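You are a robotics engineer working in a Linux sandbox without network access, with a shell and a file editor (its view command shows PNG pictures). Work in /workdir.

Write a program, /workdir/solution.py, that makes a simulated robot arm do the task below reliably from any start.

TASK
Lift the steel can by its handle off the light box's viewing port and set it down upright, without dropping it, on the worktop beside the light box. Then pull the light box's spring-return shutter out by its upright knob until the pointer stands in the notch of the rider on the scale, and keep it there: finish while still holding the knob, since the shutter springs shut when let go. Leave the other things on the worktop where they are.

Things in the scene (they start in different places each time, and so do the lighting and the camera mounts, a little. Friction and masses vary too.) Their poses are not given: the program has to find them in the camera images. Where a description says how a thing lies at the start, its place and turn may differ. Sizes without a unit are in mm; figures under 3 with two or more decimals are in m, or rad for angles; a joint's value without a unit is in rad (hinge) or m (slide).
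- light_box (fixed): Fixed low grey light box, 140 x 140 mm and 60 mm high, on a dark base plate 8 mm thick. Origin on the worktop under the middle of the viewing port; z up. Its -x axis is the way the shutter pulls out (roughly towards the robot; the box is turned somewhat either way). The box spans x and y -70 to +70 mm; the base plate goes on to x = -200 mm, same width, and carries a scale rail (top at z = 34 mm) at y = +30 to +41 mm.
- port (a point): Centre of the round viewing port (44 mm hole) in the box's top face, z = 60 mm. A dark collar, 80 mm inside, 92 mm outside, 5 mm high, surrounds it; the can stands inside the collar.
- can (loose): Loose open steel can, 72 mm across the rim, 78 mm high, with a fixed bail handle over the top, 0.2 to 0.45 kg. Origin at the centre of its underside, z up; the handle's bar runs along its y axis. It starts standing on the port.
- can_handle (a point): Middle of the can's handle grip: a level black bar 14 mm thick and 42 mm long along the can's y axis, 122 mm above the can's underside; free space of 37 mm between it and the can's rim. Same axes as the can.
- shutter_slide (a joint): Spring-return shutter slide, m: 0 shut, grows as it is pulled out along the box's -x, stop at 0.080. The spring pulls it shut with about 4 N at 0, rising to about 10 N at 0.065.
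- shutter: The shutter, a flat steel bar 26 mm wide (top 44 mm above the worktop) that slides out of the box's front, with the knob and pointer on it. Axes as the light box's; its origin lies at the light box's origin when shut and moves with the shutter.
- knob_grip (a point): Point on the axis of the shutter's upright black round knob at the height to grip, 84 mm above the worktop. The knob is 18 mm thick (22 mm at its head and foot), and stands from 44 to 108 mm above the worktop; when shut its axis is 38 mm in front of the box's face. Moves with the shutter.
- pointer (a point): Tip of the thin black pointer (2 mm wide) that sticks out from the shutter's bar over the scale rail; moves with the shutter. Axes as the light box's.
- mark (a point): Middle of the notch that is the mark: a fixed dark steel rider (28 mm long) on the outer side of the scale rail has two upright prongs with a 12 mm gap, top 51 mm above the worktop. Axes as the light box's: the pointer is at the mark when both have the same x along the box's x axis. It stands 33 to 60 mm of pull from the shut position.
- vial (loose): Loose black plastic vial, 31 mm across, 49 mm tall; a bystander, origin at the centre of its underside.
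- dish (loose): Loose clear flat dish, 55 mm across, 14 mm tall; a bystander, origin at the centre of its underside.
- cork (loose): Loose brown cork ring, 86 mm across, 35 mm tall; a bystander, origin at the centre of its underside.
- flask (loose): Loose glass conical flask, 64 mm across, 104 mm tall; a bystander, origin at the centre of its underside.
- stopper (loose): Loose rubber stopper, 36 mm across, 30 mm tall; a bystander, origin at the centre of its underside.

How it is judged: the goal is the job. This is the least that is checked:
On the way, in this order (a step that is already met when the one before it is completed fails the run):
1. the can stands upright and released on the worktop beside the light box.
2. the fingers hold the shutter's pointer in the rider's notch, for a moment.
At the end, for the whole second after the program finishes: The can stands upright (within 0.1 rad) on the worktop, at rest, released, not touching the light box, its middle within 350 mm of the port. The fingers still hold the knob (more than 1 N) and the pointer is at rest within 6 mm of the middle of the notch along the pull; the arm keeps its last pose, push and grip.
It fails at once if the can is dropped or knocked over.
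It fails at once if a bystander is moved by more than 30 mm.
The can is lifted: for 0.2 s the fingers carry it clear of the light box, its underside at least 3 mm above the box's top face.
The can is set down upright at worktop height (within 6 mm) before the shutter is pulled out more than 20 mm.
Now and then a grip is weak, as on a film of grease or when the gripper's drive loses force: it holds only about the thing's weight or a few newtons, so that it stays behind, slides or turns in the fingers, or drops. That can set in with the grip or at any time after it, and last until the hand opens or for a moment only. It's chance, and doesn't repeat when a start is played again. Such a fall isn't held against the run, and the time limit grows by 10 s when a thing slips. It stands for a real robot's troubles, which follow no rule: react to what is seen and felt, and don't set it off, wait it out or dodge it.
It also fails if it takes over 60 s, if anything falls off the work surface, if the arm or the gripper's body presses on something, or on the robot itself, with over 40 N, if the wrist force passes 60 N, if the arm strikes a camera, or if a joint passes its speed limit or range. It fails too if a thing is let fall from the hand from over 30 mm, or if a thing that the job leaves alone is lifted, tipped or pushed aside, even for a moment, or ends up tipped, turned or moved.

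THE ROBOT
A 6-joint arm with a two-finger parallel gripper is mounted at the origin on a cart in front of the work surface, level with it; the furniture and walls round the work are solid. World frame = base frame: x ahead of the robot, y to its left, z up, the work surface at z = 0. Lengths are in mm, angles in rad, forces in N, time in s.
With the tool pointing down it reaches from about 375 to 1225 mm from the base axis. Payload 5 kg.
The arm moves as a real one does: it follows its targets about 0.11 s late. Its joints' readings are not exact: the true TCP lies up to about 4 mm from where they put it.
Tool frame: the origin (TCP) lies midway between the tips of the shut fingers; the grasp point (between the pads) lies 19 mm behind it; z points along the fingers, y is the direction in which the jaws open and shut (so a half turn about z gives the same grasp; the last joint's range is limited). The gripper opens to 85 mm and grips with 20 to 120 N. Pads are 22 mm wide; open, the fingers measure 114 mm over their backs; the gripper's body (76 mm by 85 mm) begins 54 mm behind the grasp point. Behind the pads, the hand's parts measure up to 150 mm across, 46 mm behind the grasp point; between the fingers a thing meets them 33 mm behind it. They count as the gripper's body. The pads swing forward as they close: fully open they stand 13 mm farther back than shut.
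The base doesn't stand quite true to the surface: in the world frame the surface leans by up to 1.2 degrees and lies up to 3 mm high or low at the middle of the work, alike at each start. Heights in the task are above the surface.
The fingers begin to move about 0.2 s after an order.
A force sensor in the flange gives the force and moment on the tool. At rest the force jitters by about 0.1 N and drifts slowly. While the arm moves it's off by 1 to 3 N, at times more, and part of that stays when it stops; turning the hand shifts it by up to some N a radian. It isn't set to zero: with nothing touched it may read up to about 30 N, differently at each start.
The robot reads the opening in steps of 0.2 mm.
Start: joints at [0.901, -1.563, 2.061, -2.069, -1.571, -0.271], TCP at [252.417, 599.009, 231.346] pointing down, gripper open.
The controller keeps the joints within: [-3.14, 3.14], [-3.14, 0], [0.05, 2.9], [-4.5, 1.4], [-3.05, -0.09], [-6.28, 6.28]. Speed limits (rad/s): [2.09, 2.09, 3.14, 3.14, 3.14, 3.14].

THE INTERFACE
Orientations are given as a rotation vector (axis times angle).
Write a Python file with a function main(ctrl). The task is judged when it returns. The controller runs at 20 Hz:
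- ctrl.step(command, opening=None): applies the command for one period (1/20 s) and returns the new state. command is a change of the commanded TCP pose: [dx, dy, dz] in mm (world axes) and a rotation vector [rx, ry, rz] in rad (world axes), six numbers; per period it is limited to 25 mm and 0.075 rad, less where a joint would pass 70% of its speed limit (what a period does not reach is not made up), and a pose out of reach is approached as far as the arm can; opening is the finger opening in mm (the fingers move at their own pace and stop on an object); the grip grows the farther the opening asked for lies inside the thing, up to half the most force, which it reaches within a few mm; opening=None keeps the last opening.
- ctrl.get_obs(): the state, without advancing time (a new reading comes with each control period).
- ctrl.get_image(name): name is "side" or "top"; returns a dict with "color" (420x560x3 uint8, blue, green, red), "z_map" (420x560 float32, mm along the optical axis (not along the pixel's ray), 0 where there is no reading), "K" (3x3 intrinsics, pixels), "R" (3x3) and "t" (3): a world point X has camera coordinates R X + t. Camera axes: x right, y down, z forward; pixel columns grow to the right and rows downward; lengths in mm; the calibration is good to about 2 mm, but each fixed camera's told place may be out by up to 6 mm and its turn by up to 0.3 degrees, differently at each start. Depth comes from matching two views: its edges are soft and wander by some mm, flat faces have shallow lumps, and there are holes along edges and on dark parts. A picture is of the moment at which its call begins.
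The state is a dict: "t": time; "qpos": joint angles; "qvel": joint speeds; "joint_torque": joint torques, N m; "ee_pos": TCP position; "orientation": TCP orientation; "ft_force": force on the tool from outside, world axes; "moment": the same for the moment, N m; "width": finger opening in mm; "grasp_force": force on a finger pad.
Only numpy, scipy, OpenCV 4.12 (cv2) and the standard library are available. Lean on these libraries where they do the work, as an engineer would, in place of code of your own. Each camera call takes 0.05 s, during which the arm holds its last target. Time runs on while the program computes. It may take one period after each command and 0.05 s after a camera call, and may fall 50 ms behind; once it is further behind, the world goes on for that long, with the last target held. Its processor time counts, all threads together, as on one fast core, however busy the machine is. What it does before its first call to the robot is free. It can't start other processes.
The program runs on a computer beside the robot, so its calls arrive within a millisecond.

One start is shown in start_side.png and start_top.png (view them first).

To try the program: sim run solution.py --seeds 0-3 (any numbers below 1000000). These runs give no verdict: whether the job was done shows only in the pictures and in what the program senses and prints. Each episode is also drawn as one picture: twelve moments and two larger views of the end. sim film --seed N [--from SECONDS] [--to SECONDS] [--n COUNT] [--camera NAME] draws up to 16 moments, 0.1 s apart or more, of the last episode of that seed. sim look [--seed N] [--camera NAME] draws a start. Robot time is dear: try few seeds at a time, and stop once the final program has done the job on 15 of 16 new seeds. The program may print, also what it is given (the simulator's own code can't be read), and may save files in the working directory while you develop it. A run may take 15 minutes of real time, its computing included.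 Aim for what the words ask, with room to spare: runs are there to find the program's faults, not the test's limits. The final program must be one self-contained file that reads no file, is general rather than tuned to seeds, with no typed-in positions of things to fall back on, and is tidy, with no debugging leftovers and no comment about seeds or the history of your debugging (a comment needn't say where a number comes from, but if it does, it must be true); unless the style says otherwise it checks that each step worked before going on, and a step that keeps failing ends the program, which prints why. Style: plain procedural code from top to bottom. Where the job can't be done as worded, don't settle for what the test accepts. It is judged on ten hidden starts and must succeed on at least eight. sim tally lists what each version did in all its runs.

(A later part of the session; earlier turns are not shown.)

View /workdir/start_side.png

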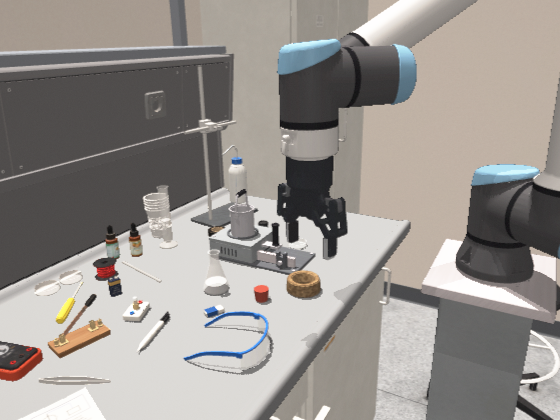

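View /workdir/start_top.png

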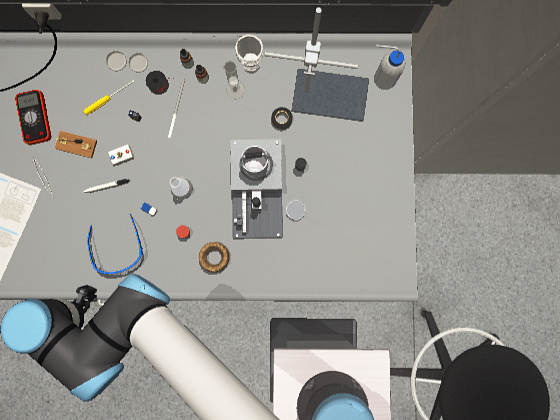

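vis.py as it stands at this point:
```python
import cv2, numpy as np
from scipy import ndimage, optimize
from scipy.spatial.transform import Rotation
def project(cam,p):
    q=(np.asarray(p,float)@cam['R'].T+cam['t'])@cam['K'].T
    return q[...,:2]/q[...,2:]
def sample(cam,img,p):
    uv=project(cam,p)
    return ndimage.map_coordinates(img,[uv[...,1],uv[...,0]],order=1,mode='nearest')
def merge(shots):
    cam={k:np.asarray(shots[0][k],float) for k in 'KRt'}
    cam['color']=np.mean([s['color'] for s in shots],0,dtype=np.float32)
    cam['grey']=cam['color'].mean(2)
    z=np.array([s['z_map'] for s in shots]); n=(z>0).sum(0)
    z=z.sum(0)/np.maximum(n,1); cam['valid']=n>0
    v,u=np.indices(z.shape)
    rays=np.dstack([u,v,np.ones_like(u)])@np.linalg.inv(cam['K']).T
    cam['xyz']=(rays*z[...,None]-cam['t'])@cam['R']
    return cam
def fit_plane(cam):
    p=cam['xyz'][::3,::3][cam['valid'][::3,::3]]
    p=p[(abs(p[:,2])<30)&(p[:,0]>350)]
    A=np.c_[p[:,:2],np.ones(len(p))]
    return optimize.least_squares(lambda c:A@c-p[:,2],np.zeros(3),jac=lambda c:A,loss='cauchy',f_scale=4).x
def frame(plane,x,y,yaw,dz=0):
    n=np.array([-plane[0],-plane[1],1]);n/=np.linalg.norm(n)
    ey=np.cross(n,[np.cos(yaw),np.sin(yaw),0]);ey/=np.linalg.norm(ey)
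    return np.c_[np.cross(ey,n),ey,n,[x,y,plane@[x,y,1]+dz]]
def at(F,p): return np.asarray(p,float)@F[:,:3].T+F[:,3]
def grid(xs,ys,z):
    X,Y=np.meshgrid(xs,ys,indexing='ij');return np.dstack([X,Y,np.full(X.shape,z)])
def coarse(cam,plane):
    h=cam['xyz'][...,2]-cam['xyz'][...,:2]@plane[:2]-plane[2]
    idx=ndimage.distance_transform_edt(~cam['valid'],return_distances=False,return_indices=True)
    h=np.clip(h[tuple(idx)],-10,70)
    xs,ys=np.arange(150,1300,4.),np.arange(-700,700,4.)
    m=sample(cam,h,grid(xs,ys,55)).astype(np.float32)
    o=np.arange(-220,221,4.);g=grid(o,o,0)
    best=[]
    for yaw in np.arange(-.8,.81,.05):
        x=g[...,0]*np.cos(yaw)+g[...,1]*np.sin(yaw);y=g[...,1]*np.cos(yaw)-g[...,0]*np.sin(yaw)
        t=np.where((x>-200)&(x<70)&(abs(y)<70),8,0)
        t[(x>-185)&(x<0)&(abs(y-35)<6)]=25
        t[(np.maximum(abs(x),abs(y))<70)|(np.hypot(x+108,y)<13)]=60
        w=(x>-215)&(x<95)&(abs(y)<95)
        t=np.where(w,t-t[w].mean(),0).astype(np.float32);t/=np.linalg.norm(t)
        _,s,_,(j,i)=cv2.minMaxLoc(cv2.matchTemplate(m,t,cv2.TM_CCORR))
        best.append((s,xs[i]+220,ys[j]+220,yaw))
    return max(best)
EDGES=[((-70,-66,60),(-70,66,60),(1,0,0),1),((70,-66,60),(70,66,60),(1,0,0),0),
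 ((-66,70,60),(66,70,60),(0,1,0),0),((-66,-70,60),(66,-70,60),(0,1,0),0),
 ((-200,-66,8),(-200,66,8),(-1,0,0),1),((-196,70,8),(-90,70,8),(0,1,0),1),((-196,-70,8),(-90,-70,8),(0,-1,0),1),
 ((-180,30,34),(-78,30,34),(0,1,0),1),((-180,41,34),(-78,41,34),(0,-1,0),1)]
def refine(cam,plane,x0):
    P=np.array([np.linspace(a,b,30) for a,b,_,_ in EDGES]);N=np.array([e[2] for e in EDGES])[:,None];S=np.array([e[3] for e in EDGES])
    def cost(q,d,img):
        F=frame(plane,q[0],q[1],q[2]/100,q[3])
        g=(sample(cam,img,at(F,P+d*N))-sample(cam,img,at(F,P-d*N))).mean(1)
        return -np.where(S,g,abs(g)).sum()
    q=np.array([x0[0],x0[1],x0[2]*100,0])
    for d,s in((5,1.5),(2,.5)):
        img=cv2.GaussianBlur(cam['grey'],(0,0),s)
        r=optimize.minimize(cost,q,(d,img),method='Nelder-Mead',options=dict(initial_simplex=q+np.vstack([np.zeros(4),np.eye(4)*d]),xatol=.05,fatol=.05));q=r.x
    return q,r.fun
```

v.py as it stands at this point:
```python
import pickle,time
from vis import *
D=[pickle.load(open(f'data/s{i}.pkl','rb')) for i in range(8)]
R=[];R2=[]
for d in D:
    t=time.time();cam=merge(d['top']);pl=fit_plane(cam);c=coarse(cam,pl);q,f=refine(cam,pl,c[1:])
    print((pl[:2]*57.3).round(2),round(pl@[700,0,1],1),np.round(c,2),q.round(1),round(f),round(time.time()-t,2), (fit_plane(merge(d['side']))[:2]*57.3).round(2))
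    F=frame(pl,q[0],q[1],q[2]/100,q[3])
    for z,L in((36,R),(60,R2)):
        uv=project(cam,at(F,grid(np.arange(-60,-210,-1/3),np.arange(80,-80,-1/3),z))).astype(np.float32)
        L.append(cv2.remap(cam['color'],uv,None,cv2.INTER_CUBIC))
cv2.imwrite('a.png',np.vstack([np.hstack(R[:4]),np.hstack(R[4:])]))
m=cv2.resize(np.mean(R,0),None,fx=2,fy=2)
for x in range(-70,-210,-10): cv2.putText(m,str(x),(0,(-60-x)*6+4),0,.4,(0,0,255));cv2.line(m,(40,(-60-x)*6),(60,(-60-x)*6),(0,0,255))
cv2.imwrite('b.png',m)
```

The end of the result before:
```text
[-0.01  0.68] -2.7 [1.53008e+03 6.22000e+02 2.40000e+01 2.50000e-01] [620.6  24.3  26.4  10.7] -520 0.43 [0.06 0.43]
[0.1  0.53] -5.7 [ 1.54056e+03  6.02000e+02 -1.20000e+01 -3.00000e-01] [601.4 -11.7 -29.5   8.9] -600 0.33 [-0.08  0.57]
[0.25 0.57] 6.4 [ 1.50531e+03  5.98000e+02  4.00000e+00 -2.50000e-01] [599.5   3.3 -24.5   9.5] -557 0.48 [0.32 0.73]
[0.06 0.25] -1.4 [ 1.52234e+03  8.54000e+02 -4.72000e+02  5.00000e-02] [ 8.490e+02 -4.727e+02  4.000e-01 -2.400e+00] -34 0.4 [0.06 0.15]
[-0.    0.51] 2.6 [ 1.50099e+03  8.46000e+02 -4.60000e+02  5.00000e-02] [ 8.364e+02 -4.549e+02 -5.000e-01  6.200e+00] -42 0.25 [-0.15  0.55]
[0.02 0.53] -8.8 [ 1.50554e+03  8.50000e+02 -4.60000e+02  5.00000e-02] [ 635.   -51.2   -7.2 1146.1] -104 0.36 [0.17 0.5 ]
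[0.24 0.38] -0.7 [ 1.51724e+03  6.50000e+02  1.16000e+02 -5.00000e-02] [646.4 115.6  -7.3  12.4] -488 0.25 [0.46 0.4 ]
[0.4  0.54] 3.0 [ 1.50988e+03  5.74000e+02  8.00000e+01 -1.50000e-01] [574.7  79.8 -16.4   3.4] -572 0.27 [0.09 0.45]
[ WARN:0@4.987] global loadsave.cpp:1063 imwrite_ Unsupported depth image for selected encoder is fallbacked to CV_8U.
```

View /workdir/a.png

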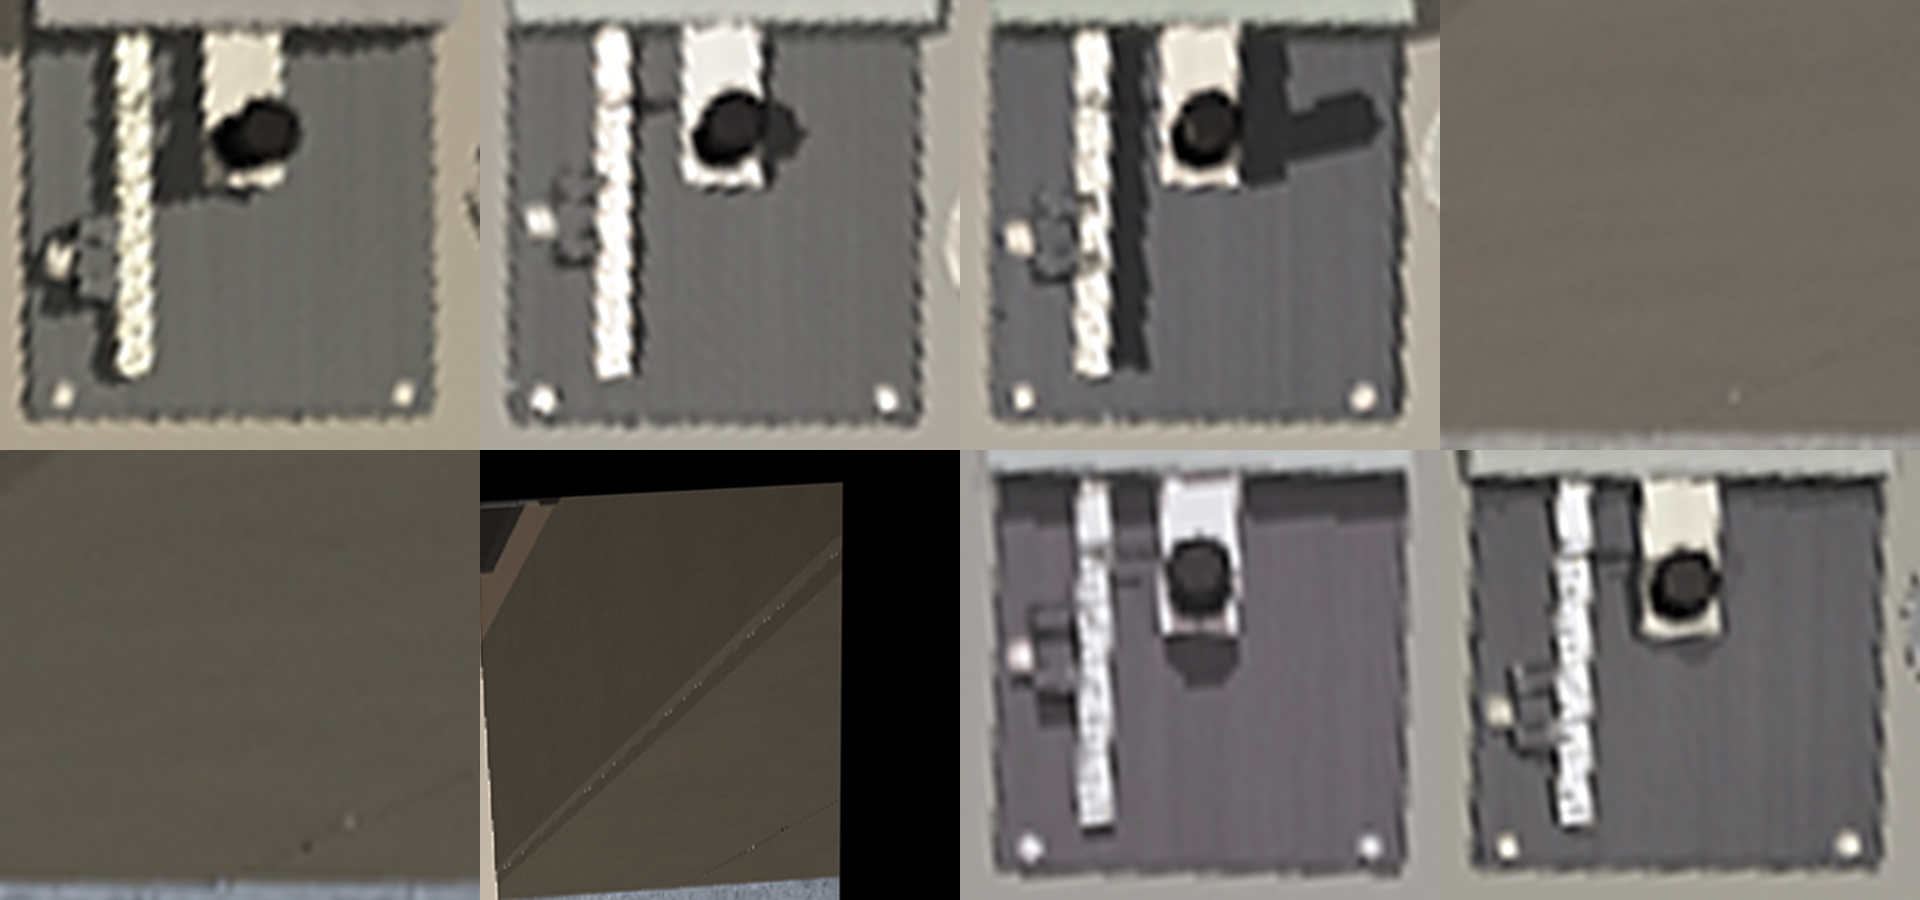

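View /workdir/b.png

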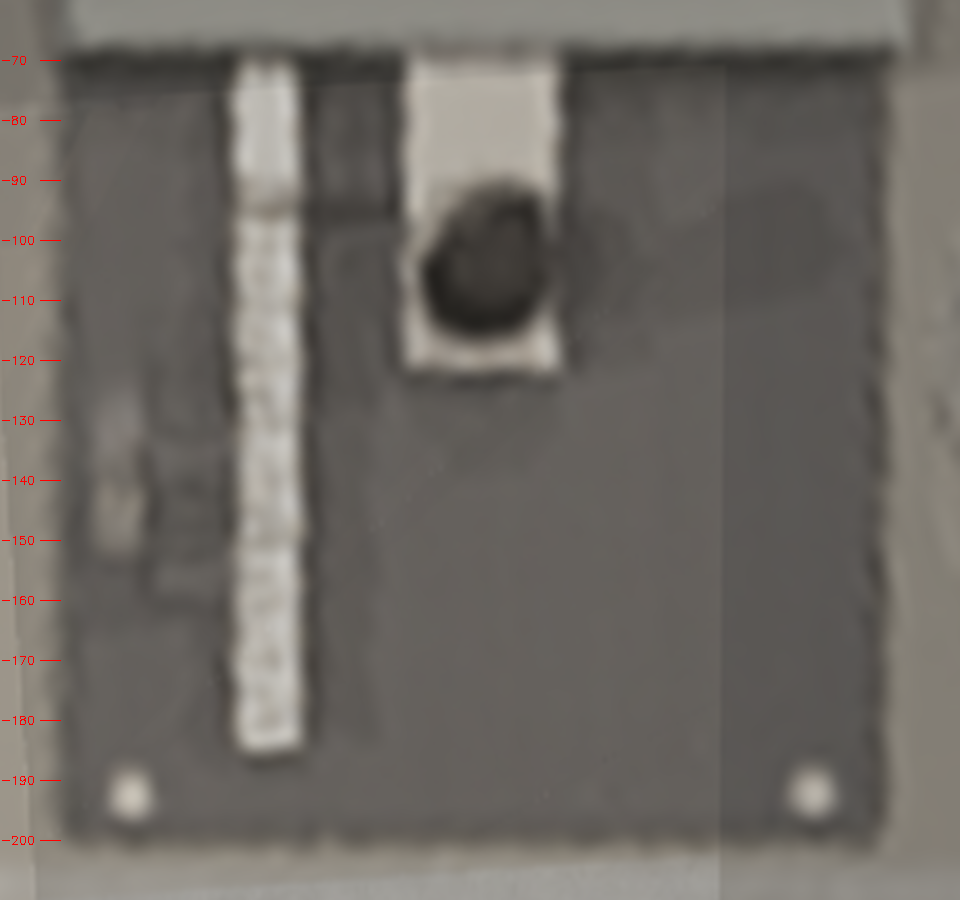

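```bash
cd /workdir; cat > solution.py <<'E'
"""Move the can off the light box, then pull the shutter to the mark and hold it.

The top camera finds the box, the can, the rider and a free patch of worktop.
Three light touches then tie the camera's idea of the box to the arm's.
Units are mm, rad, N and s.  A frame is a 3x4 matrix [R | origin]; points are
in the light box's frame unless they are called world points.
"""
import cv2
import numpy as np
from scipy import ndimage, optimize
from scipy.spatial.transform import Rotation

DT = 0.05

# Shapes of the things, each in its own frame.
BOX_HALF, BOX_TOP, PLATE_FRONT, PLATE_TOP = 70, 60, -200, 8
CAN_RADIUS, RIM_HEIGHT, BAR_HEIGHT, BAR_LENGTH, BAR_WIDTH = 36, 78, 122, 42, 14
KNOB_X, KNOB_GRIP_Z = -108, 84
PULL_MIN, PULL_MAX = 33, 60
POINTER_X = -95.5            # with the shutter shut
SCREW_Y, SCREW_Z = 60, 27    # the rider's bright thumbscrew, in line with its notch

# Edges of the box: ends, direction to the brighter side, is that side certain.
BOX_EDGES = [
    ((-70, -66, 60), (-70, 66, 60), (1, 0, 0), True),
    ((70, -66, 60), (70, 66, 60), (1, 0, 0), False),
    ((-66, 70, 60), (66, 70, 60), (0, 1, 0), False),
    ((-66, -70, 60), (66, -70, 60), (0, 1, 0), False),
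    ((-200, -66, 8), (-200, 66, 8), (-1, 0, 0), True),
    ((-196, 70, 8), (-90, 70, 8), (0, 1, 0), True),
    ((-196, -70, 8), (-90, -70, 8), (0, -1, 0), True),
    ((-180, 30, 34), (-78, 30, 34), (0, 1, 0), True),
    ((-180, 41, 34), (-78, 41, 34), (0, -1, 0), True),
]

# The hand and how it is used.
PAD_HALF, PAD_CENTRE = 11, 19
BAR_DEPTH = PAD_CENTRE + 3   # fingertips below the middle of the handle's bar
TRAVEL_Z = 230               # fingertips clear the can on the box
LIFT = 35
TRIES = 4


class Failure(Exception):
    """A step did not work and the job cannot go on."""


# ---------------------------------------------------------------- geometry

def to_world(frame, points):
    return np.asarray(points, float) @ frame[:, :3].T + frame[:, 3]


def to_local(frame, points):
    return (np.asarray(points, float) - frame[:, 3]) @ frame[:, :3]


def frame_on_plane(plane, x, y, yaw):
    """Frame standing on the plane z = a x + b y + c."""
    up = np.array([-plane[0], -plane[1], 1.0])
    up /= np.linalg.norm(up)
    left = np.cross(up, [np.cos(yaw), np.sin(yaw), 0])
    left /= np.linalg.norm(left)
    return np.c_[np.cross(left, up), left, up, [x, y, plane @ [x, y, 1]]]


def grid(xs, ys, z):
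    x, y = np.meshgrid(xs, ys, indexing="ij")
    return np.dstack([x, y, np.full(x.shape, float(z))])


def turned(points, yaw):
    return Rotation.from_euler("z", yaw).as_matrix().dot(np.asarray(points, float)[..., None]).transpose(*range(1, np.ndim(points)), 0, -1)[..., 0]


def box_distance(points):
    """Level distance from points to the outline of the box and its plate."""
    x, y = points[..., 0], points[..., 1]
    dx = np.maximum(np.maximum(PLATE_FRONT - x, x - BOX_HALF), 0)
    return np.hypot(dx, np.maximum(abs(y) - BOX_HALF, 0))


# ------------------------------------------------------------------ vision

def look(ctrl, name, count):
    """Average a few pictures; add the world point of every pixel."""
    shots = [ctrl.get_image(name) for _ in range(count)]
    view = {key: np.asarray(shots[0][key], float) for key in ("K", "R", "t")}
    view["color"] = np.mean([s["color"] for s in shots], axis=0, dtype=np.float32)
    view["grey"] = view["color"].mean(axis=2)
    depths = np.array([s["z_map"] for s in shots])
    readings = (depths > 0).sum(axis=0)
    depth = depths.sum(axis=0) / np.maximum(readings, 1)
    rows, cols = np.indices(depth.shape)
    rays = np.dstack([cols, rows, np.ones_like(cols)]) @ np.linalg.inv(view["K"]).T
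    view["xyz"] = (rays * depth[..., None] - view["t"]) @ view["R"]
    view["valid"] = readings > 0
    return view


def sample(view, image, world_points):
    """Values of an image where the world points appear in it."""
    q = (world_points @ view["R"].T + view["t"]) @ view["K"].T
    pixels = [q[..., 1] / q[..., 2], q[..., 0] / q[..., 2]]
    return ndimage.map_coordinates(image, pixels, order=1, mode="nearest")


def height_image(view, frame):
    """Height of each pixel over the frame's xy plane, with the holes filled."""
    nearest = ndimage.distance_transform_edt(~view["valid"], return_distances=False,
                                             return_indices=True)
    return to_local(frame, view["xyz"])[..., 2][tuple(nearest)].astype(np.float32)


def polish(cost, start, step):
    """Local minimum of cost near start, and its value."""
    simplex = start + step * np.vstack([np.zeros(len(start)), np.eye(len(start))])
    result = optimize.minimize(cost, start, method="Nelder-Mead",
                               options={"initial_simplex": simplex, "xatol": 0.05, "fatol": 0.05})
    return result.x, result.fun


def find_worktop(view):
    points = view["xyz"][::3, ::3][view["valid"][::3, ::3]]
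    points = points[(abs(points[:, 2]) < 30) & (points[:, 0] > 350)]
    terms = np.c_[points[:, :2], np.ones(len(points))]
    return optimize.least_squares(lambda c: terms @ c - points[:, 2], np.zeros(3),
                                  jac=lambda c: terms, loss="cauchy", f_scale=4).x


def find_box(view):
    """The box's frame: its shape is matched in depth, then its edges in colour."""
    plane = find_worktop(view)
    ground = frame_on_plane(plane, 0, 0, 0)
    cells = to_world(ground, grid(np.arange(100, 1400, 5), np.arange(-800, 800, 5), BOX_TOP))
    heights = sample(view, height_image(view, ground), cells)
    heights = np.where(heights > 220, -40, np.clip(heights, -40, BOX_TOP)).astype(np.float32)
    span = np.arange(-220, 221, 5)
    matches = []
    for yaw in np.arange(-1.0, 1.01, 0.06):
        x, y, _ = np.moveaxis(turned(grid(span, span, 0), -yaw), -1, 0)
        shape = np.where((x > PLATE_FRONT) & (x < 0) & (abs(y) < BOX_HALF), PLATE_TOP, 0)
        shape[(x > -185) & (x < 0) & (abs(y - 35) < 6)] = 25
        shape[(np.maximum(abs(x), abs(y)) < BOX_HALF) | (np.hypot(x - KNOB_X, y) < 13)] = BOX_TOP
        mask = ((x > -210) & (x < 95) & (abs(y) < 95)).astype(np.float32)
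        misfit = cv2.matchTemplate(heights, shape.astype(np.float32), cv2.TM_SQDIFF, mask=mask)
        value, _, (col, row), _ = cv2.minMaxLoc(misfit)
        x0, y0, _ = cells[row + len(span) // 2, col + len(span) // 2]
        matches.append((value / mask.sum(), x0, y0, 100 * yaw))
    pose = np.array(min(matches)[1:])

    edges = np.array([np.linspace(a, b, 30) for a, b, _, _ in BOX_EDGES])
    normals = np.array([edge[2] for edge in BOX_EDGES])[:, None]
    signed = np.array([edge[3] for edge in BOX_EDGES])

    def cost(pose):
        frame = frame_on_plane(plane, pose[0], pose[1], pose[2] / 100)
        rise = (sample(view, grey, to_world(frame, edges + reach * normals))
                - sample(view, grey, to_world(frame, edges - reach * normals))).mean(axis=1)
        return -np.where(signed, rise, abs(rise)).sum()

    for reach, blur in ((8, 2.5), (5, 1.5), (2, 0.5)):
        grey = cv2.GaussianBlur(view["grey"], (0, 0), blur)
        pose, value = polish(cost, pose, reach)
    if -value < 200:
        raise Failure("the light box is not to be seen")
    print('box', pose.round(1), round(value), np.round(min(matches),1))
    return frame_on_plane(plane, pose[0], pose[1], pose[2] / 100)


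def find_pull(view, box):
    """How far the shutter must come out, from the place of the rider's thumbscrew."""
    xs = POINTER_X - np.arange(PULL_MIN - 12, PULL_MAX + 12, 0.5)
    strip = sample(view, view["grey"], to_world(box, grid(xs, SCREW_Y + np.arange(-6, 5, 0.5), SCREW_Z)))
    smooth = ndimage.gaussian_filter(strip, 4)
    peak = np.unravel_index(smooth.argmax(), smooth.shape)
    plate = np.median(strip)
    contrast = smooth[peak] - plate
    glow = np.maximum(strip - plate - 0.35 * contrast, 0)
    labels, _ = ndimage.label(glow > 0)
    weights = (glow * (labels == labels[peak])).sum(axis=1)
    if contrast < 25 or weights.sum() == 0:
        raise Failure("the rider is not to be seen")
    pull = POINTER_X - np.average(xs, weights=weights)
    if not PULL_MIN - 4 < pull < PULL_MAX + 4:
        raise Failure(f"the rider seems to stand off the scale, at {pull:.0f} mm")
    print('screw', round(contrast), SCREW_Y-6+peak[1]/2)
    return float(np.clip(pull, PULL_MIN, PULL_MAX))


def find_can(view, box, base_z, centre, radius):
    """Underside and yaw of an upright can standing at base_z near centre, or None."""
    shade = np.log(view["grey"] + 10)
    span = np.arange(-30, 31, 2)
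    reach = np.arange(-radius - 30, radius + 31, 2)
    cells = grid(centre[0] + reach, centre[1] + reach, base_z + BAR_HEIGHT)
    patch = sample(view, shade, to_world(box, cells))
    heights = sample(view, height_image(view, box), to_world(box, cells))
    top = ndimage.maximum_filter(heights, 21)[15:-15, 15:-15] - base_z
    tall = (top > RIM_HEIGHT) & (top < BAR_HEIGHT + 30)

    def bar_weights(points):
        outside = np.maximum(abs(points[..., 0]) - BAR_WIDTH / 2, abs(points[..., 1]) - BAR_LENGTH / 2)
        bar, border = outside < -0.5, (outside > 0.5) & (outside < 6)
        return (border / border.sum() - bar / bar.sum()).astype(np.float32)

    matches = []
    for yaw in np.arange(-np.pi / 2, np.pi / 2, 0.12):
        score = cv2.matchTemplate(patch, bar_weights(turned(grid(span, span, 0), -yaw)), cv2.TM_CCORR)
        _, value, _, (col, row) = cv2.minMaxLoc(score * tall)
        matches.append((value, *cells[row + 15, col + 15, :2], 25 * yaw))
    points = grid(np.arange(-13, 14), np.arange(-27, 28), 0)
    weights = bar_weights(points)

    def cost(pose):
        where = turned(points, pose[2] / 25) + [pose[0], pose[1], base_z + BAR_HEIGHT]
        return -100 * (weights * sample(view, shade, to_world(box, where))).sum()

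    pose, value = polish(cost, np.array(max(matches)[1:]), 2)
    print('can', pose.round(1), round(value), round(max(matches)[0],2), top[tall].max() if tall.any() else 0)
    if max(matches)[0] < 0.4 or -value < 50:
        return None
    return np.array([pose[0], pose[1], base_z]), pose[2] / 25


def map_room(view, box):
    """Cells of the worktop round the box and their distances to other things."""
    span = np.arange(-400, 401, 4)
    cells = grid(span, span, 0)
    heights = cv2.GaussianBlur(height_image(view, box), (0, 0), 1.5)
    outlines = cv2.Canny(view["color"].astype(np.uint8), 40, 80).astype(np.float32)
    height = sample(view, heights, to_world(box, cells))
    taken = (abs(height) > 18) | (sample(view, cv2.dilate(outlines, None), to_world(box, cells)) > 128)
    taken &= box_distance(cells) > 30
    return cells, 4 * ndimage.distance_transform_edt(~taken), taken
E
python3 - <<'E'
s=open('solution.py').read()
a=s.index('    return Rotation.from_euler("z", yaw).as_matrix()');b=s.index('\n',a)
s=s[:a]+'    return points @ Rotation.from_euler("z", yaw).as_matrix().T'+s[b:]
open('solution.py','w').write(s)
E
cat > v.py <<'E'
import pickle,time
from solution import *
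class C:
    def __init__(s,d): s.d=d;s.i=0
    def get_image(s,n): s.i+=1;return s.d[n][s.i%4]
D=[pickle.load(open(f'data/s{i}.pkl','rb')) for i in range(8)]
R=[];R2=[]
def rect(v,F,g): return np.dstack([sample(v,v['color'][...,k],to_world(F,g)) for k in range(3)])[::-1,::-1].astype(np.uint8).copy()
for d in D:
    t=time.process_time();v=look(C(d),'top',4);F=find_box(v);p=find_pull(v,F);c=find_can(v,F,60,(0,0),20);cells,room,tk=map_room(v,F)
    print(round(p,1),round(time.process_time()-t,2))
    im=rect(v,F,cells);im[tk[::-1,::-1],2]=255
    R.append(cv2.resize(im,None,fx=2.3,fy=2.3,interpolation=0))
    g=turned(grid(np.arange(-50,50,.25),np.arange(-57,57,.25),0),c[1])+c[0]+[0,0,122]
    im=rect(v,F,g);cv2.rectangle(im,(228-84,200-28),(228+84,200+28),(0,0,255));R2.append(im)
cv2.imwrite('a.png',np.vstack([np.hstack(R[:4]),np.hstack(R[4:])]))
cv2.imwrite('b.png',np.vstack([np.hstack(R2[:4]),np.hstack(R2[4:])]))
E
python3 v.py
```

View /workdir/a.png

View /workdir/b.png

```text
box [621.4  23.7  26.6] -514 [105.4 620.   24.3  26. ]
screw 83 60.0
can [ 0.5 -0.2  6.5] -120 1.18 109.3062
50.6 1.64
box [602.  -12.5 -29.6] -591 [ 99.9 599.9 -10.6 -28. ]
screw 113 60.5
can [ 2.8 -0.4  8.5] -128 1.21 105.50215
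37.6 1.56
box [600.2   2.7 -24.5] -548 [100.4 594.7   4.4 -22. ]
screw 107 60.5
can [-0.7 -1.2  2.7] -109 1.05 105.28952
43.4 1.34
box [637.1 -69.2   4.9] -599 [117.8 634.9 -70.3   2. ]
screw 100 60.5
can [ 0.6 -0.  -3.2] -92 0.88 106.78508
57.1 2.08
box [651.6 -29.4 -26.2] -596 [117.2 650.  -25.5 -28. ]
screw 99 60.0
can [-0.4  2.2 10.4] -109 1.09 107.836044
42.9 1.49
box [613.8 170.2 -10.8] -518 [105.4 610.  169.4 -10. ]
screw 109 61.0
can [-0.3 -5.1  3.7] -85 0.82 108.90022
56.4 1.53
box [647.8 115.8  -7.3] -474 [102.7 649.7 119.6  -4. ]
screw 100 60.5
can [  1.2   1.2 -12.2] -74 0.73 105.63295
33.0 1.5
box [574.8  79.8 -16.4] -571 [ 92.4 574.6  79.4 -16. ]
screw 82 60.5
can [ 1.7  1.5 -4.4] -96 0.91 103.7952
51.2 1.54
```

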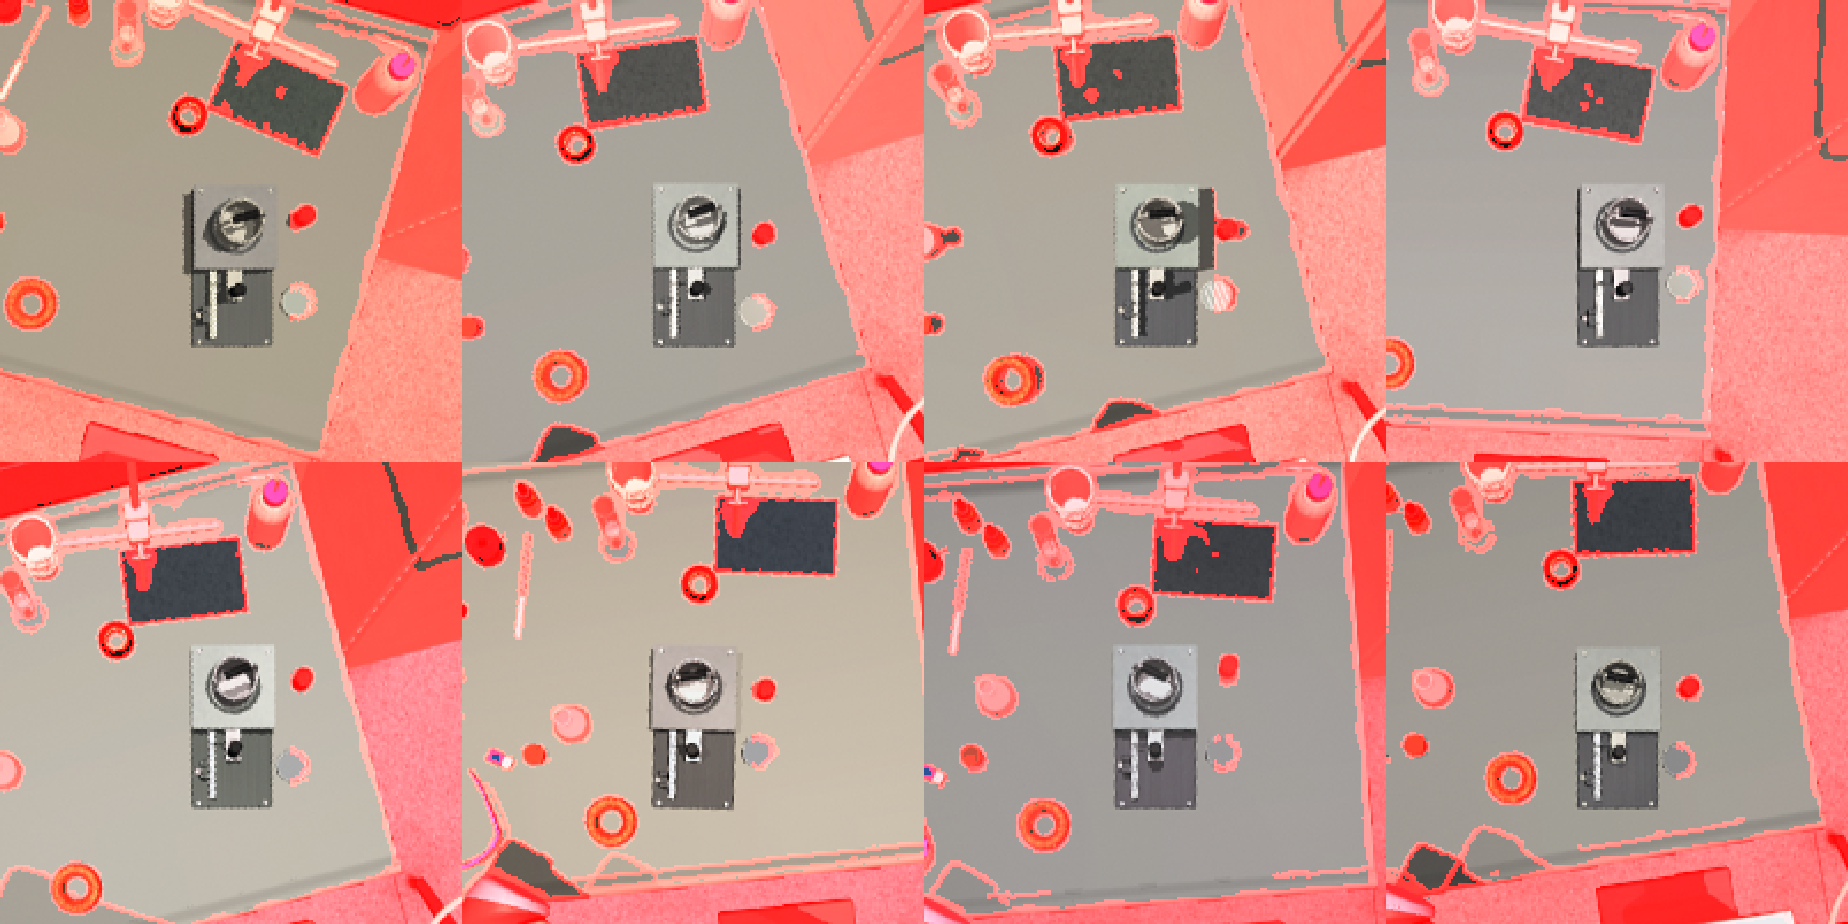

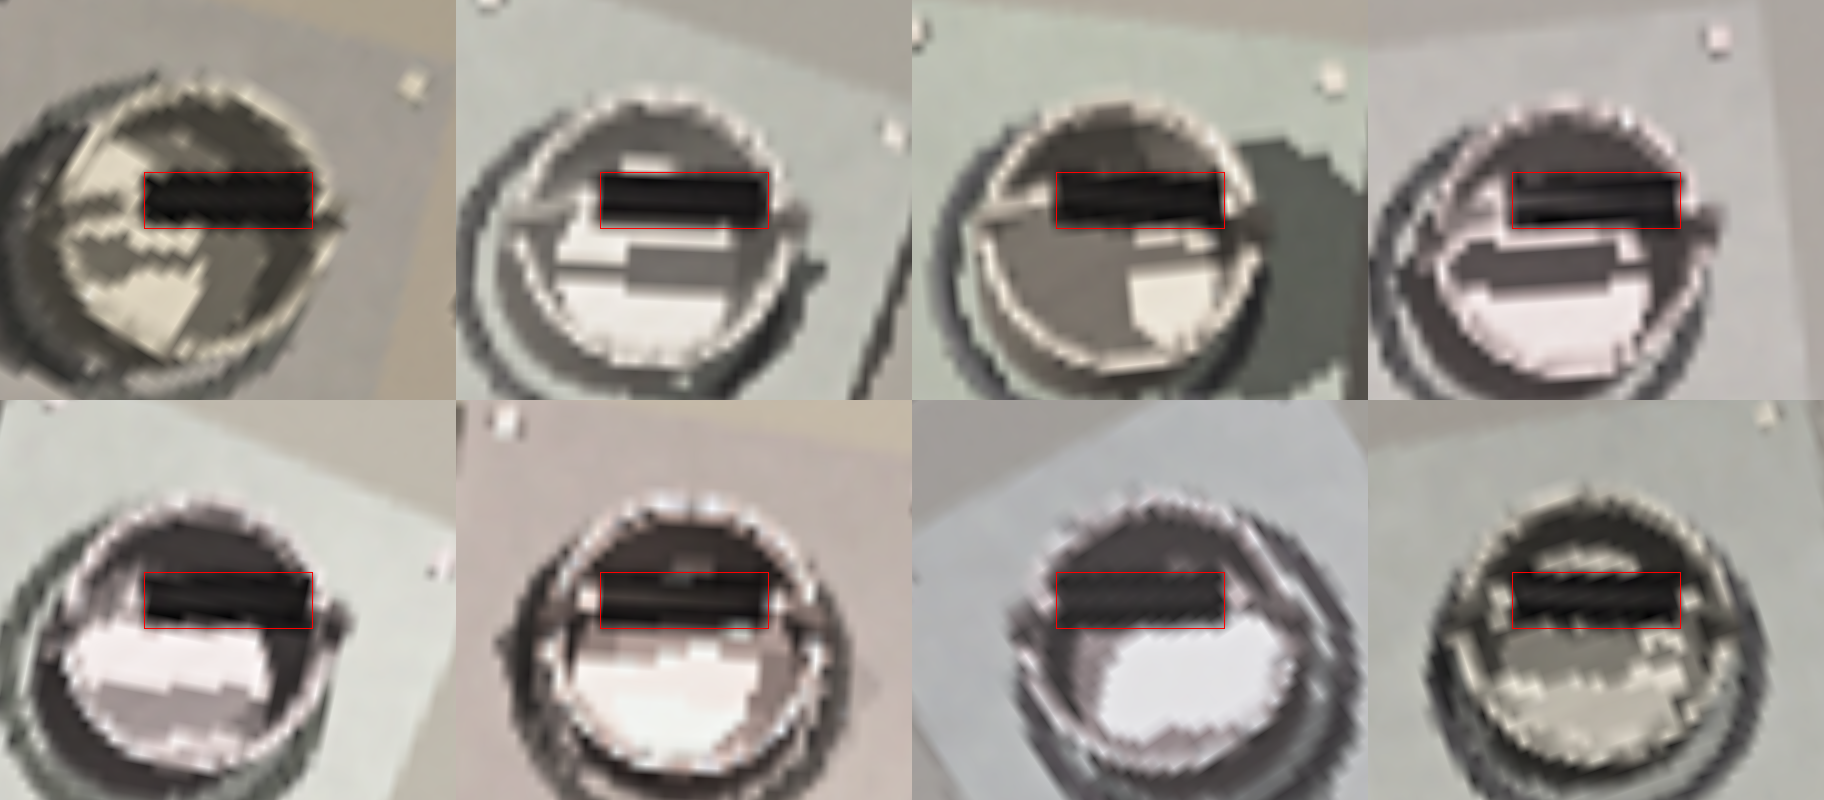

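```bash
cd /workdir; python3 - <<'E'
s=open('solution.py').read()
s=s[:s.index('def map_room')]
s=s.replace("max(matches)[0] < 0.4 or -value < 50","max(matches)[0] < 0.35 or -value < 40")
s=s.replace('import cv2\n','from types import SimpleNamespace\n\nimport cv2\n')
s+='''def find_spot(view, box):
    """A free patch of worktop beside the box, with a clear way to it from the port."""
    span = np.arange(-400, 401, 4)
    cells = grid(span, span, 0)
    heights = cv2.GaussianBlur(height_image(view, box), (0, 0), 1.5)
    outlines = cv2.dilate(cv2.Canny(view["color"].astype(np.uint8), 40, 80), None)
    gap = box_distance(cells)
    raised = (abs(sample(view, heights, to_world(box, cells))) > 18) & (gap > 30)
    outlined = (sample(view, outlines, to_world(box, cells)) > 128) & (gap > 30)
    room = 4 * ndimage.distance_transform_edt(~(raised | outlined))
    headroom = 4 * ndimage.distance_transform_edt(~raised)
    way = np.min([ndimage.map_coordinates(headroom, (np.indices(gap.shape) - 100) * part + 100, order=0)
                  for part in np.linspace(0.3, 1, 8)], axis=0)
    room = np.minimum(room, way)
    distance = np.linalg.norm(cells, axis=2)
    allowed = (gap > CAN_RADIUS + 45) & (abs(cells[..., 1]) > 130) & (distance < 290)
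    score = np.where(allowed, np.minimum(room, CAN_RADIUS + 50) - 0.15 * distance, -np.inf)
    best = np.unravel_index(score.argmax(), score.shape)
    if room[best] < CAN_RADIUS + 15:
        raise Failure("there is no room for the can beside the light box")
    print('spot', cells[best], room[best])
    return cells[best]


# ------------------------------------------------------------------ motion

def step(arm, position=None, rotation=None, opening=None):
    """One period towards a world pose; arm keeps the commanded pose and the state."""
    position = arm.position if position is None else position
    rotation = arm.rotation if rotation is None else rotation
    turn = (rotation * arm.rotation.inv()).as_rotvec()
    arm.state = arm.ctrl.step(np.r_[position - arm.position, turn], opening)
    arm.position, arm.rotation = position, rotation


def rest(arm, periods, opening=None):
    """Hold still; returns the mean force over the last few periods."""
    forces = []
    for _ in range(periods):
        step(arm, opening=opening)
        forces.append(arm.state["ft_force"])
    return np.mean(forces[-3:], axis=0)


def hand_rotation(arm, box, yaw):
    """Fingers down and jaws along yaw, in the sense nearer to the present one."""
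    jaws = box[:, :3] @ [np.cos(yaw), np.sin(yaw), 0]
    if jaws @ arm.rotation.as_matrix()[:, 1] < 0:
        jaws = -jaws
    down = -box[:, 2]
    return Rotation.from_matrix(np.c_[np.cross(jaws, down), jaws, down])


def move(arm, box, point, yaw=None, speed=300, opening=None, stop=None):
    """Smooth straight move.  Returns False if stop(state) cut it short."""
    start, start_rotation, force = arm.position, arm.rotation, arm.state["ft_force"]
    shift = to_world(box, point) - start
    goal_rotation = start_rotation if yaw is None else hand_rotation(arm, box, yaw)
    turn = (goal_rotation * start_rotation.inv()).as_rotvec()
    length = np.linalg.norm(shift)
    duration = max(np.pi / 2 * max(length / speed, np.linalg.norm(turn) / 1.4), 0.07 * np.sqrt(length))
    periods = int(duration / DT) + 1
    for part in (1 - np.cos(np.pi * np.arange(1, periods + 1) / periods)) / 2:
        step(arm, start + part * shift, Rotation.from_rotvec(part * turn) * start_rotation, opening)
        if stop is not None and stop(arm.state):
            return False
        if np.linalg.norm(arm.state["ft_force"] - force) > 35:
            step(arm, arm.state["ee_pos"] - 2 * shift / max(length, 1))
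            raise Failure("the hand ran into something")
    return True


def touch(arm, box, direction, reach, speed=14, threshold=5):
    """Creep along direction until something pushes back; returns the TCP there."""
    heading = box[:, :3] @ direction
    zero = rest(arm, 6)
    for _ in range(int(reach / (speed * DT))):
        step(arm, arm.position + speed * DT * heading)
        if (zero - arm.state["ft_force"]) @ heading > threshold:
            contact = to_local(box, arm.state["ee_pos"])
            step(arm, arm.state["ee_pos"] - heading)
            return contact
    raise Failure("the fingers found nothing where the camera shows a surface")


def close_hand(arm, thickness):
    """Close until the fingers stop; True if they hold something of that thickness."""
    for _ in range(40):
        width = arm.state["width"]
        step(arm, opening=0)
        if abs(arm.state["width"] - width) < 0.1 and (arm.state["grasp_force"] > 1 or width < 3):
            break
    rest(arm, 3)
    return abs(arm.state["width"] - thickness) < 6 and arm.state["grasp_force"] > 1


def open_hand(arm, opening):
    for _ in range(40):
        step(arm, opening=opening)
        if arm.state["width"] > opening - 3:
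            return
    raise Failure("the hand does not open")


# ----------------------------------------------------------------- the job

def feel_box(arm, seen, spot):
    """The box's frame as the arm knows it, by touching the worktop and two walls."""
    box = seen.copy()
    side = np.sign(spot[1])
    move(arm, box, spot + [0, 0, TRAVEL_Z], yaw=0, speed=450, opening=0)
    move(arm, box, spot + [0, 0, 22])
    error_z = touch(arm, box, [0, 0, -1], 45, speed=18)[2]
    box[:, 3] += error_z * box[:, 2]

    wall, along, low = BOX_HALF + PAD_HALF, BOX_HALF - 17, BOX_TOP - 10
    move(arm, box, spot + [0, 0, low])
    move(arm, box, [along, side * (wall + 18), low])
    error_y = touch(arm, box, [0, -side, 0], 40)[1] - side * wall
    box[:, 3] += error_y * box[:, 1]

    move(arm, box, [wall + 18, side * (wall + 25), BOX_TOP + 15], yaw=0.7)
    move(arm, box, [wall + 18, side * along, low], yaw=np.pi / 2)
    error_x = touch(arm, box, [-1, 0, 0], 40)[0] - wall
    box[:, 3] += error_x * box[:, 0]
    move(arm, box, [wall + 20, side * along, TRAVEL_Z], yaw=0.9, opening=50)
    print('errors', round(error_x,1), round(error_y,1), round(error_z,1), arm.state['t'])
    return box


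def carry_can(arm, box, can, yaw, spot):
    """One try at taking the can by its handle and standing it on the spot."""
    def lost(state):
        return state["width"] < BAR_WIDTH - 6

    grip = np.array([0, 0, BAR_HEIGHT - BAR_DEPTH])
    move(arm, box, [can[0], can[1], TRAVEL_Z], yaw=yaw, opening=50)
    move(arm, box, can + grip)
    rest(arm, 3)
    if not close_hand(arm, BAR_WIDTH):
        return False
    above = can + grip + [0, 0, LIFT]
    if not move(arm, box, above, stop=lost):
        return False
    if not move(arm, box, [spot[0], spot[1], above[2]], stop=lost):
        return False
    if not move(arm, box, spot + grip + [0, 0, 25], stop=lost):
        return False
    touch(arm, box, [0, 0, -1], 35, speed=20, threshold=6)
    return True


def move_can(arm, seen, box, spot, found):
    """Stand the can on the worktop, looking afterwards and trying again if need be."""
    for _ in range(TRIES):
        can, yaw = found
        carried = carry_can(arm, box, can, yaw, spot)
        open_hand(arm, 45)
        here = to_local(box, arm.position)
        move(arm, box, [here[0], here[1], TRAVEL_Z])
        move(arm, box, [KNOB_X - 3, 0, TRAVEL_Z], yaw=0)
        rest(arm, 2)
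        view = look(arm.ctrl, "top", 3)
        found = find_can(view, seen, 0, spot, 40)
        print('carried', carried, found, arm.state['t'])
        return


def pull_shutter(arm, box, pull):
    move(arm, box, [KNOB_X - 3, 0, KNOB_GRIP_Z - PAD_CENTRE])
    rest(arm, 3)
    close_hand(arm, 18)
    shut = touch(arm, box, [1, 0, 0], 10, speed=6, threshold=9)
    print('shut', shut, pull)
    move(arm, box, shut - [pull, 0, 0], speed=60)
    rest(arm, 10)
    look(arm.ctrl, "top", 2)
    look(arm.ctrl, "side", 2)


def main(ctrl):
    state = ctrl.get_obs()
    arm = SimpleNamespace(ctrl=ctrl, state=state, position=np.array(state["ee_pos"]),
                          rotation=Rotation.from_rotvec(state["orientation"]))
    try:
        view = look(ctrl, "top", 4)
        seen = find_box(view)
        pull = find_pull(view, seen)
        spot = find_spot(view, seen)
        found = find_can(view, seen, BOX_TOP, (0, 0), 20)
        if found is None:
            raise Failure("the can is not to be seen on the port")
        box = feel_box(arm, seen, spot)
        move_can(arm, seen, box, spot, found)
        pull_shutter(arm, box, pull)
    except Failure as failure:
        print("Stopped:", failure)
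'''
open('solution.py','w').write(s)
E
cat > wrap.txt <<'E'

_main=main
class _Log:
    def __init__(s,c): s.c=c;s.L=[];s.I=[]
    def get_obs(s): return s.c.get_obs()
    def step(s,cmd,opening=None):
        import sys
        o=s.c.step(cmd,opening);f=sys._getframe(2)
        s.L.append((dict(o),np.array(cmd),opening,f.f_code.co_name+'<'+f.f_back.f_code.co_name+':%d'%f.f_back.f_lineno));return o
    def get_image(s,n):
        i=s.c.get_image(n);s.I.append((n,len(s.L),i));return i
def main(ctrl):
    import pickle,time
    l=_Log(ctrl)
    try:
        _main(l)
        for n in('top','side'):
            for _ in range(2): l.get_image(n)
    finally:
        fn='data/run_%d.pkl'%int(time.time()*10%1e8);print(fn);pickle.dump((l.L,l.I),open(fn,'wb'))
E
cat > show.py <<'E'
import pickle,sys,numpy as np
np.set_printoptions(precision=1,suppress=True,floatmode='fixed')
L,I=pickle.load(open(sys.argv[1],'rb'));a,b=float(sys.argv[2]),float(sys.argv[3]);k=int(sys.argv[4]) if len(sys.argv)>4 else 1
c=np.cumsum([l[1][:3] for l in L],0)+[252.416,599.007,231.345]
for i,(o,cmd,op,n) in enumerate(L):
    if a<=o['t']<=b and i%k==0: print('%.2f'%o['t'],o['ee_pos'],c[i]-o['ee_pos'],o['ft_force']-L[0][0]['ft_force'],'%.1f %.1f'%(o['width'],o['grasp_force']),n)
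E
cat solution.py wrap.txt > dev.py; sim run dev.py --seeds 0
```

```text
seed 0: stopped at 5.60 s: the force at the wrist passed 60 N (5.6 s, 0.65 s of it while the program computed)
  peaks (forces smoothed over 0.04 s; joint_speed as a share of its limit): {'wrist_N': 62.99, 'joint_speed': 0.37}
  printed:
    box [602.  -12.5 -29.6] -591 [ 99.9 599.9 -10.6 -28. ]
    screw 113 60.5
    spot [  0. 152.   0.] 124.06449935416659
    can [ 2.8 -0.4  8.5] -128 1.21 105.50215
    data/run_92240057.pkl
seed 0 drawn, picture: /workdir/pics/film_9_0.png
1 run
```

```bash
cd /workdir; python3 show.py data/run_92240057.pkl 0 3.9 4;python3 show.py data/run_92240057.pkl 3.9 6
```

```text
0.90 [252.5 599.0 231.3] [ 0.5 -0.6 -0.0] [0.0 0.0 0.0] 85.5 0.0 move<feel_box:338
1.10 [257.7 592.8 231.3] [ 7.7 -9.2 -0.1] [-0.9  1.0 -0.5] 79.9 0.0 move<feel_box:338
1.30 [277.9 568.8 230.9] [ 15.6 -18.7  -0.2] [-2.2  0.9 -0.3] 51.5 0.0 move<feel_box:338
1.50 [312.7 527.7 230.5] [ 22.0 -26.6  -0.4] [-0.6  2.3 -0.3] 20.2 0.0 move<feel_box:338
1.70 [359.1 472.8 229.8] [ 26.5 -32.3  -0.5] [-1.0  0.6 -0.3] 0.0 0.0 move<feel_box:338
1.90 [413.1 408.7 229.0] [ 28.9 -35.3  -0.5] [-0.1 -0.2 -0.2] 0.0 0.0 move<feel_box:338
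2.10 [470.1 341.0 228.1] [ 28.8 -35.3  -0.5] [-1.0  0.2  0.8] 0.0 0.0 move<feel_box:338
2.30 [525.3 275.2 227.3] [ 26.3 -32.3  -0.5] [-0.6  1.4  0.7] 0.0 0.0 move<feel_box:338
2.50 [574.1 216.9 226.5] [ 21.6 -26.4  -0.4] [-0.9 -0.2 -0.7] 0.0 0.0 move<feel_box:338
2.70 [612.3 171.2 225.9] [ 15.0 -18.3  -0.3] [-0.4  0.5 -1.3] 0.0 0.0 move<feel_box:338
2.90 [636.7 141.9 225.6] [ 7.2 -8.6 -0.2] [ 0.4 -0.9  0.1] 0.0 0.0 move<feel_box:338
3.10 [645.5 131.3 224.9] [ 0.4 -0.5 -3.8] [-0.0  0.5  0.5] 0.0 0.0 move<feel_box:339
3.30 [646.3 130.9 208.3] [ -0.3   0.2 -18.8] [-0.7 -0.2  0.6] 0.0 0.0 move<feel_box:339
3.50 [646.5 131.3 165.0] [ -0.4   0.3 -28.8] [ 0.1  0.7 -0.1] 0.0 0.0 move<feel_box:339
3.70 [646.5 131.8 107.7] [ -0.3   0.3 -29.5] [-0.6 -0.5  0.4] 0.0 0.0 move<feel_box:339
3.90 [646.3 132.3  54.8] [  0.0   0.2 -20.9] [-0.5 -0.4 -1.8] 0.0 0.0 move<feel_box:339
3.90 [646.3 132.3  54.8] [  0.0   0.2 -20.9] [-0.5 -0.4 -1.8] 0.0 0.0 move<feel_box:339
3.95 [646.2 132.4  44.3] [  0.1   0.2 -17.5] [-0.7  0.5 -1.2] 0.0 0.0 move<feel_box:339
4.00 [646.2 132.5  35.4] [  0.1   0.1 -13.8] [-1.5  0.9 -1.1] 0.0 0.0 move<feel_box:339
4.05 [646.1 132.6  28.3] [ 0.2  0.1 -9.8] [-0.6  0.2 -1.1] 0.0 0.0 move<feel_box:339
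4.10 [646.0 132.6  23.1] [ 0.3  0.1 -5.7] [-0.5 -0.4 -1.0] 0.0 0.0 move<feel_box:339
4.15 [645.9 132.6  19.8] [ 0.4  0.0 -2.4] [-0.7  0.2 -1.0] 0.0 0.0 rest<touch:303
4.20 [646.0 132.7  18.1] [ 0.3  0.0 -0.8] [-0.6  0.2 -0.2] 0.0 0.0 rest<touch:303
4.25 [646.1 132.7  17.5] [ 0.2  0.0 -0.2] [-0.2  0.0  0.1] 0.0 0.0 rest<touch:303
4.30 [646.2 132.7  17.4] [0.1 0.0 0.0] [-0.3  0.1 -0.0] 0.0 0.0 rest<touch:303
4.35 [646.2 132.7  17.4] [0.1 0.0 0.0] [-0.5 -0.1 -0.2] 0.0 0.0 rest<touch:303
4.40 [646.3 132.7  17.4] [0.0 0.0 0.0] [-0.7  0.1 -0.1] 0.0 0.0 rest<touch:303
4.45 [646.3 132.7  17.3] [ 0.0  0.0 -0.9] [-0.5  0.1 -0.1] 0.0 0.0 touch<feel_box:340
4.50 [646.3 132.7  17.1] [-0.0  0.0 -1.5] [-0.4 -0.0  0.3] 0.0 0.0 touch<feel_box:340
4.55 [646.3 132.7  16.4] [-0.0  0.0 -1.7] [-0.4  0.3  0.2] 0.0 0.0 touch<feel_box:340
4.60 [646.3 132.7  15.6] [-0.0  0.0 -1.8] [-0.5  0.2  0.2] 0.0 0.0 touch<feel_box:340
4.65 [646.3 132.7  14.8] [-0.0  0.0 -1.9] [-0.8  0.0 -0.1] 0.0 0.0 touch<feel_box:340
4.70 [646.3 132.7  13.9] [-0.0  0.0 -1.9] [-1.0  0.1  0.4] 0.0 0.0 touch<feel_box:340
4.75 [646.3 132.7  13.0] [-0.0  0.0 -1.9] [-0.8 -0.4  0.4] 0.0 0.0 touch<feel_box:340
4.80 [646.3 132.7  12.1] [-0.0  0.0 -1.9] [-1.0  0.1 -0.2] 0.0 0.0 touch<feel_box:340
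4.85 [646.3 132.7  11.2] [ 0.0  0.0 -1.9] [-0.6 -0.4 -0.1] 0.0 0.0 touch<feel_box:340
4.90 [646.3 132.7  10.3] [ 0.0  0.0 -1.9] [-0.6  0.1  0.1] 0.0 0.0 touch<feel_box:340
4.95 [646.3 132.7   9.4] [-0.0  0.0 -1.9] [-0.6  0.4 -0.2] 0.0 0.0 touch<feel_box:340
5.00 [646.3 132.8   8.5] [ 0.0  0.0 -1.9] [-0.9 -0.0 -0.0] 0.0 0.0 touch<feel_box:340
5.05 [646.3 132.8   7.6] [-0.0  0.0 -1.9] [-0.8 -0.1  0.2] 0.0 0.0 touch<feel_box:340
5.10 [646.3 132.8   6.7] [ 0.0  0.0 -1.9] [-1.2  0.0 -0.1] 0.0 0.0 touch<feel_box:340
5.15 [646.3 132.8   5.8] [ 0.0  0.0 -1.9] [-1.5 -0.3 -0.1] 0.0 0.0 touch<feel_box:340
5.20 [646.3 132.8   4.9] [ 0.0  0.0 -1.9] [-1.1 -0.5  0.1] 0.0 0.0 touch<feel_box:340
5.25 [646.3 132.8   4.0] [-0.0  0.0 -1.9] [-1.0 -0.8  0.4] 0.0 0.0 touch<feel_box:340
5.30 [646.3 132.8   3.1] [ 0.0  0.0 -1.9] [-0.3  0.1 -0.1] 0.0 0.0 touch<feel_box:340
5.35 [646.3 132.8   2.2] [ 0.0  0.0 -1.9] [-0.6  0.5  0.5] 0.0 0.0 touch<feel_box:340
5.40 [646.3 132.8   1.3] [-0.0  0.0 -1.9] [-0.9  0.5 -0.3] 0.0 0.0 touch<feel_box:340
5.45 [646.3 132.8   0.4] [ 0.0  0.0 -1.9] [-0.8 -0.2  0.4] 0.0 0.0 touch<feel_box:340
5.50 [646.3 132.8  -0.5] [-0.0  0.0 -1.9] [-0.9 -0.2 -0.1] 0.0 0.0 touch<feel_box:340
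5.55 [646.6 132.8  -1.0] [-0.3  0.1 -2.3] [-25.5  -1.8  50.0] -0.0 24.7 touch<feel_box:340
```

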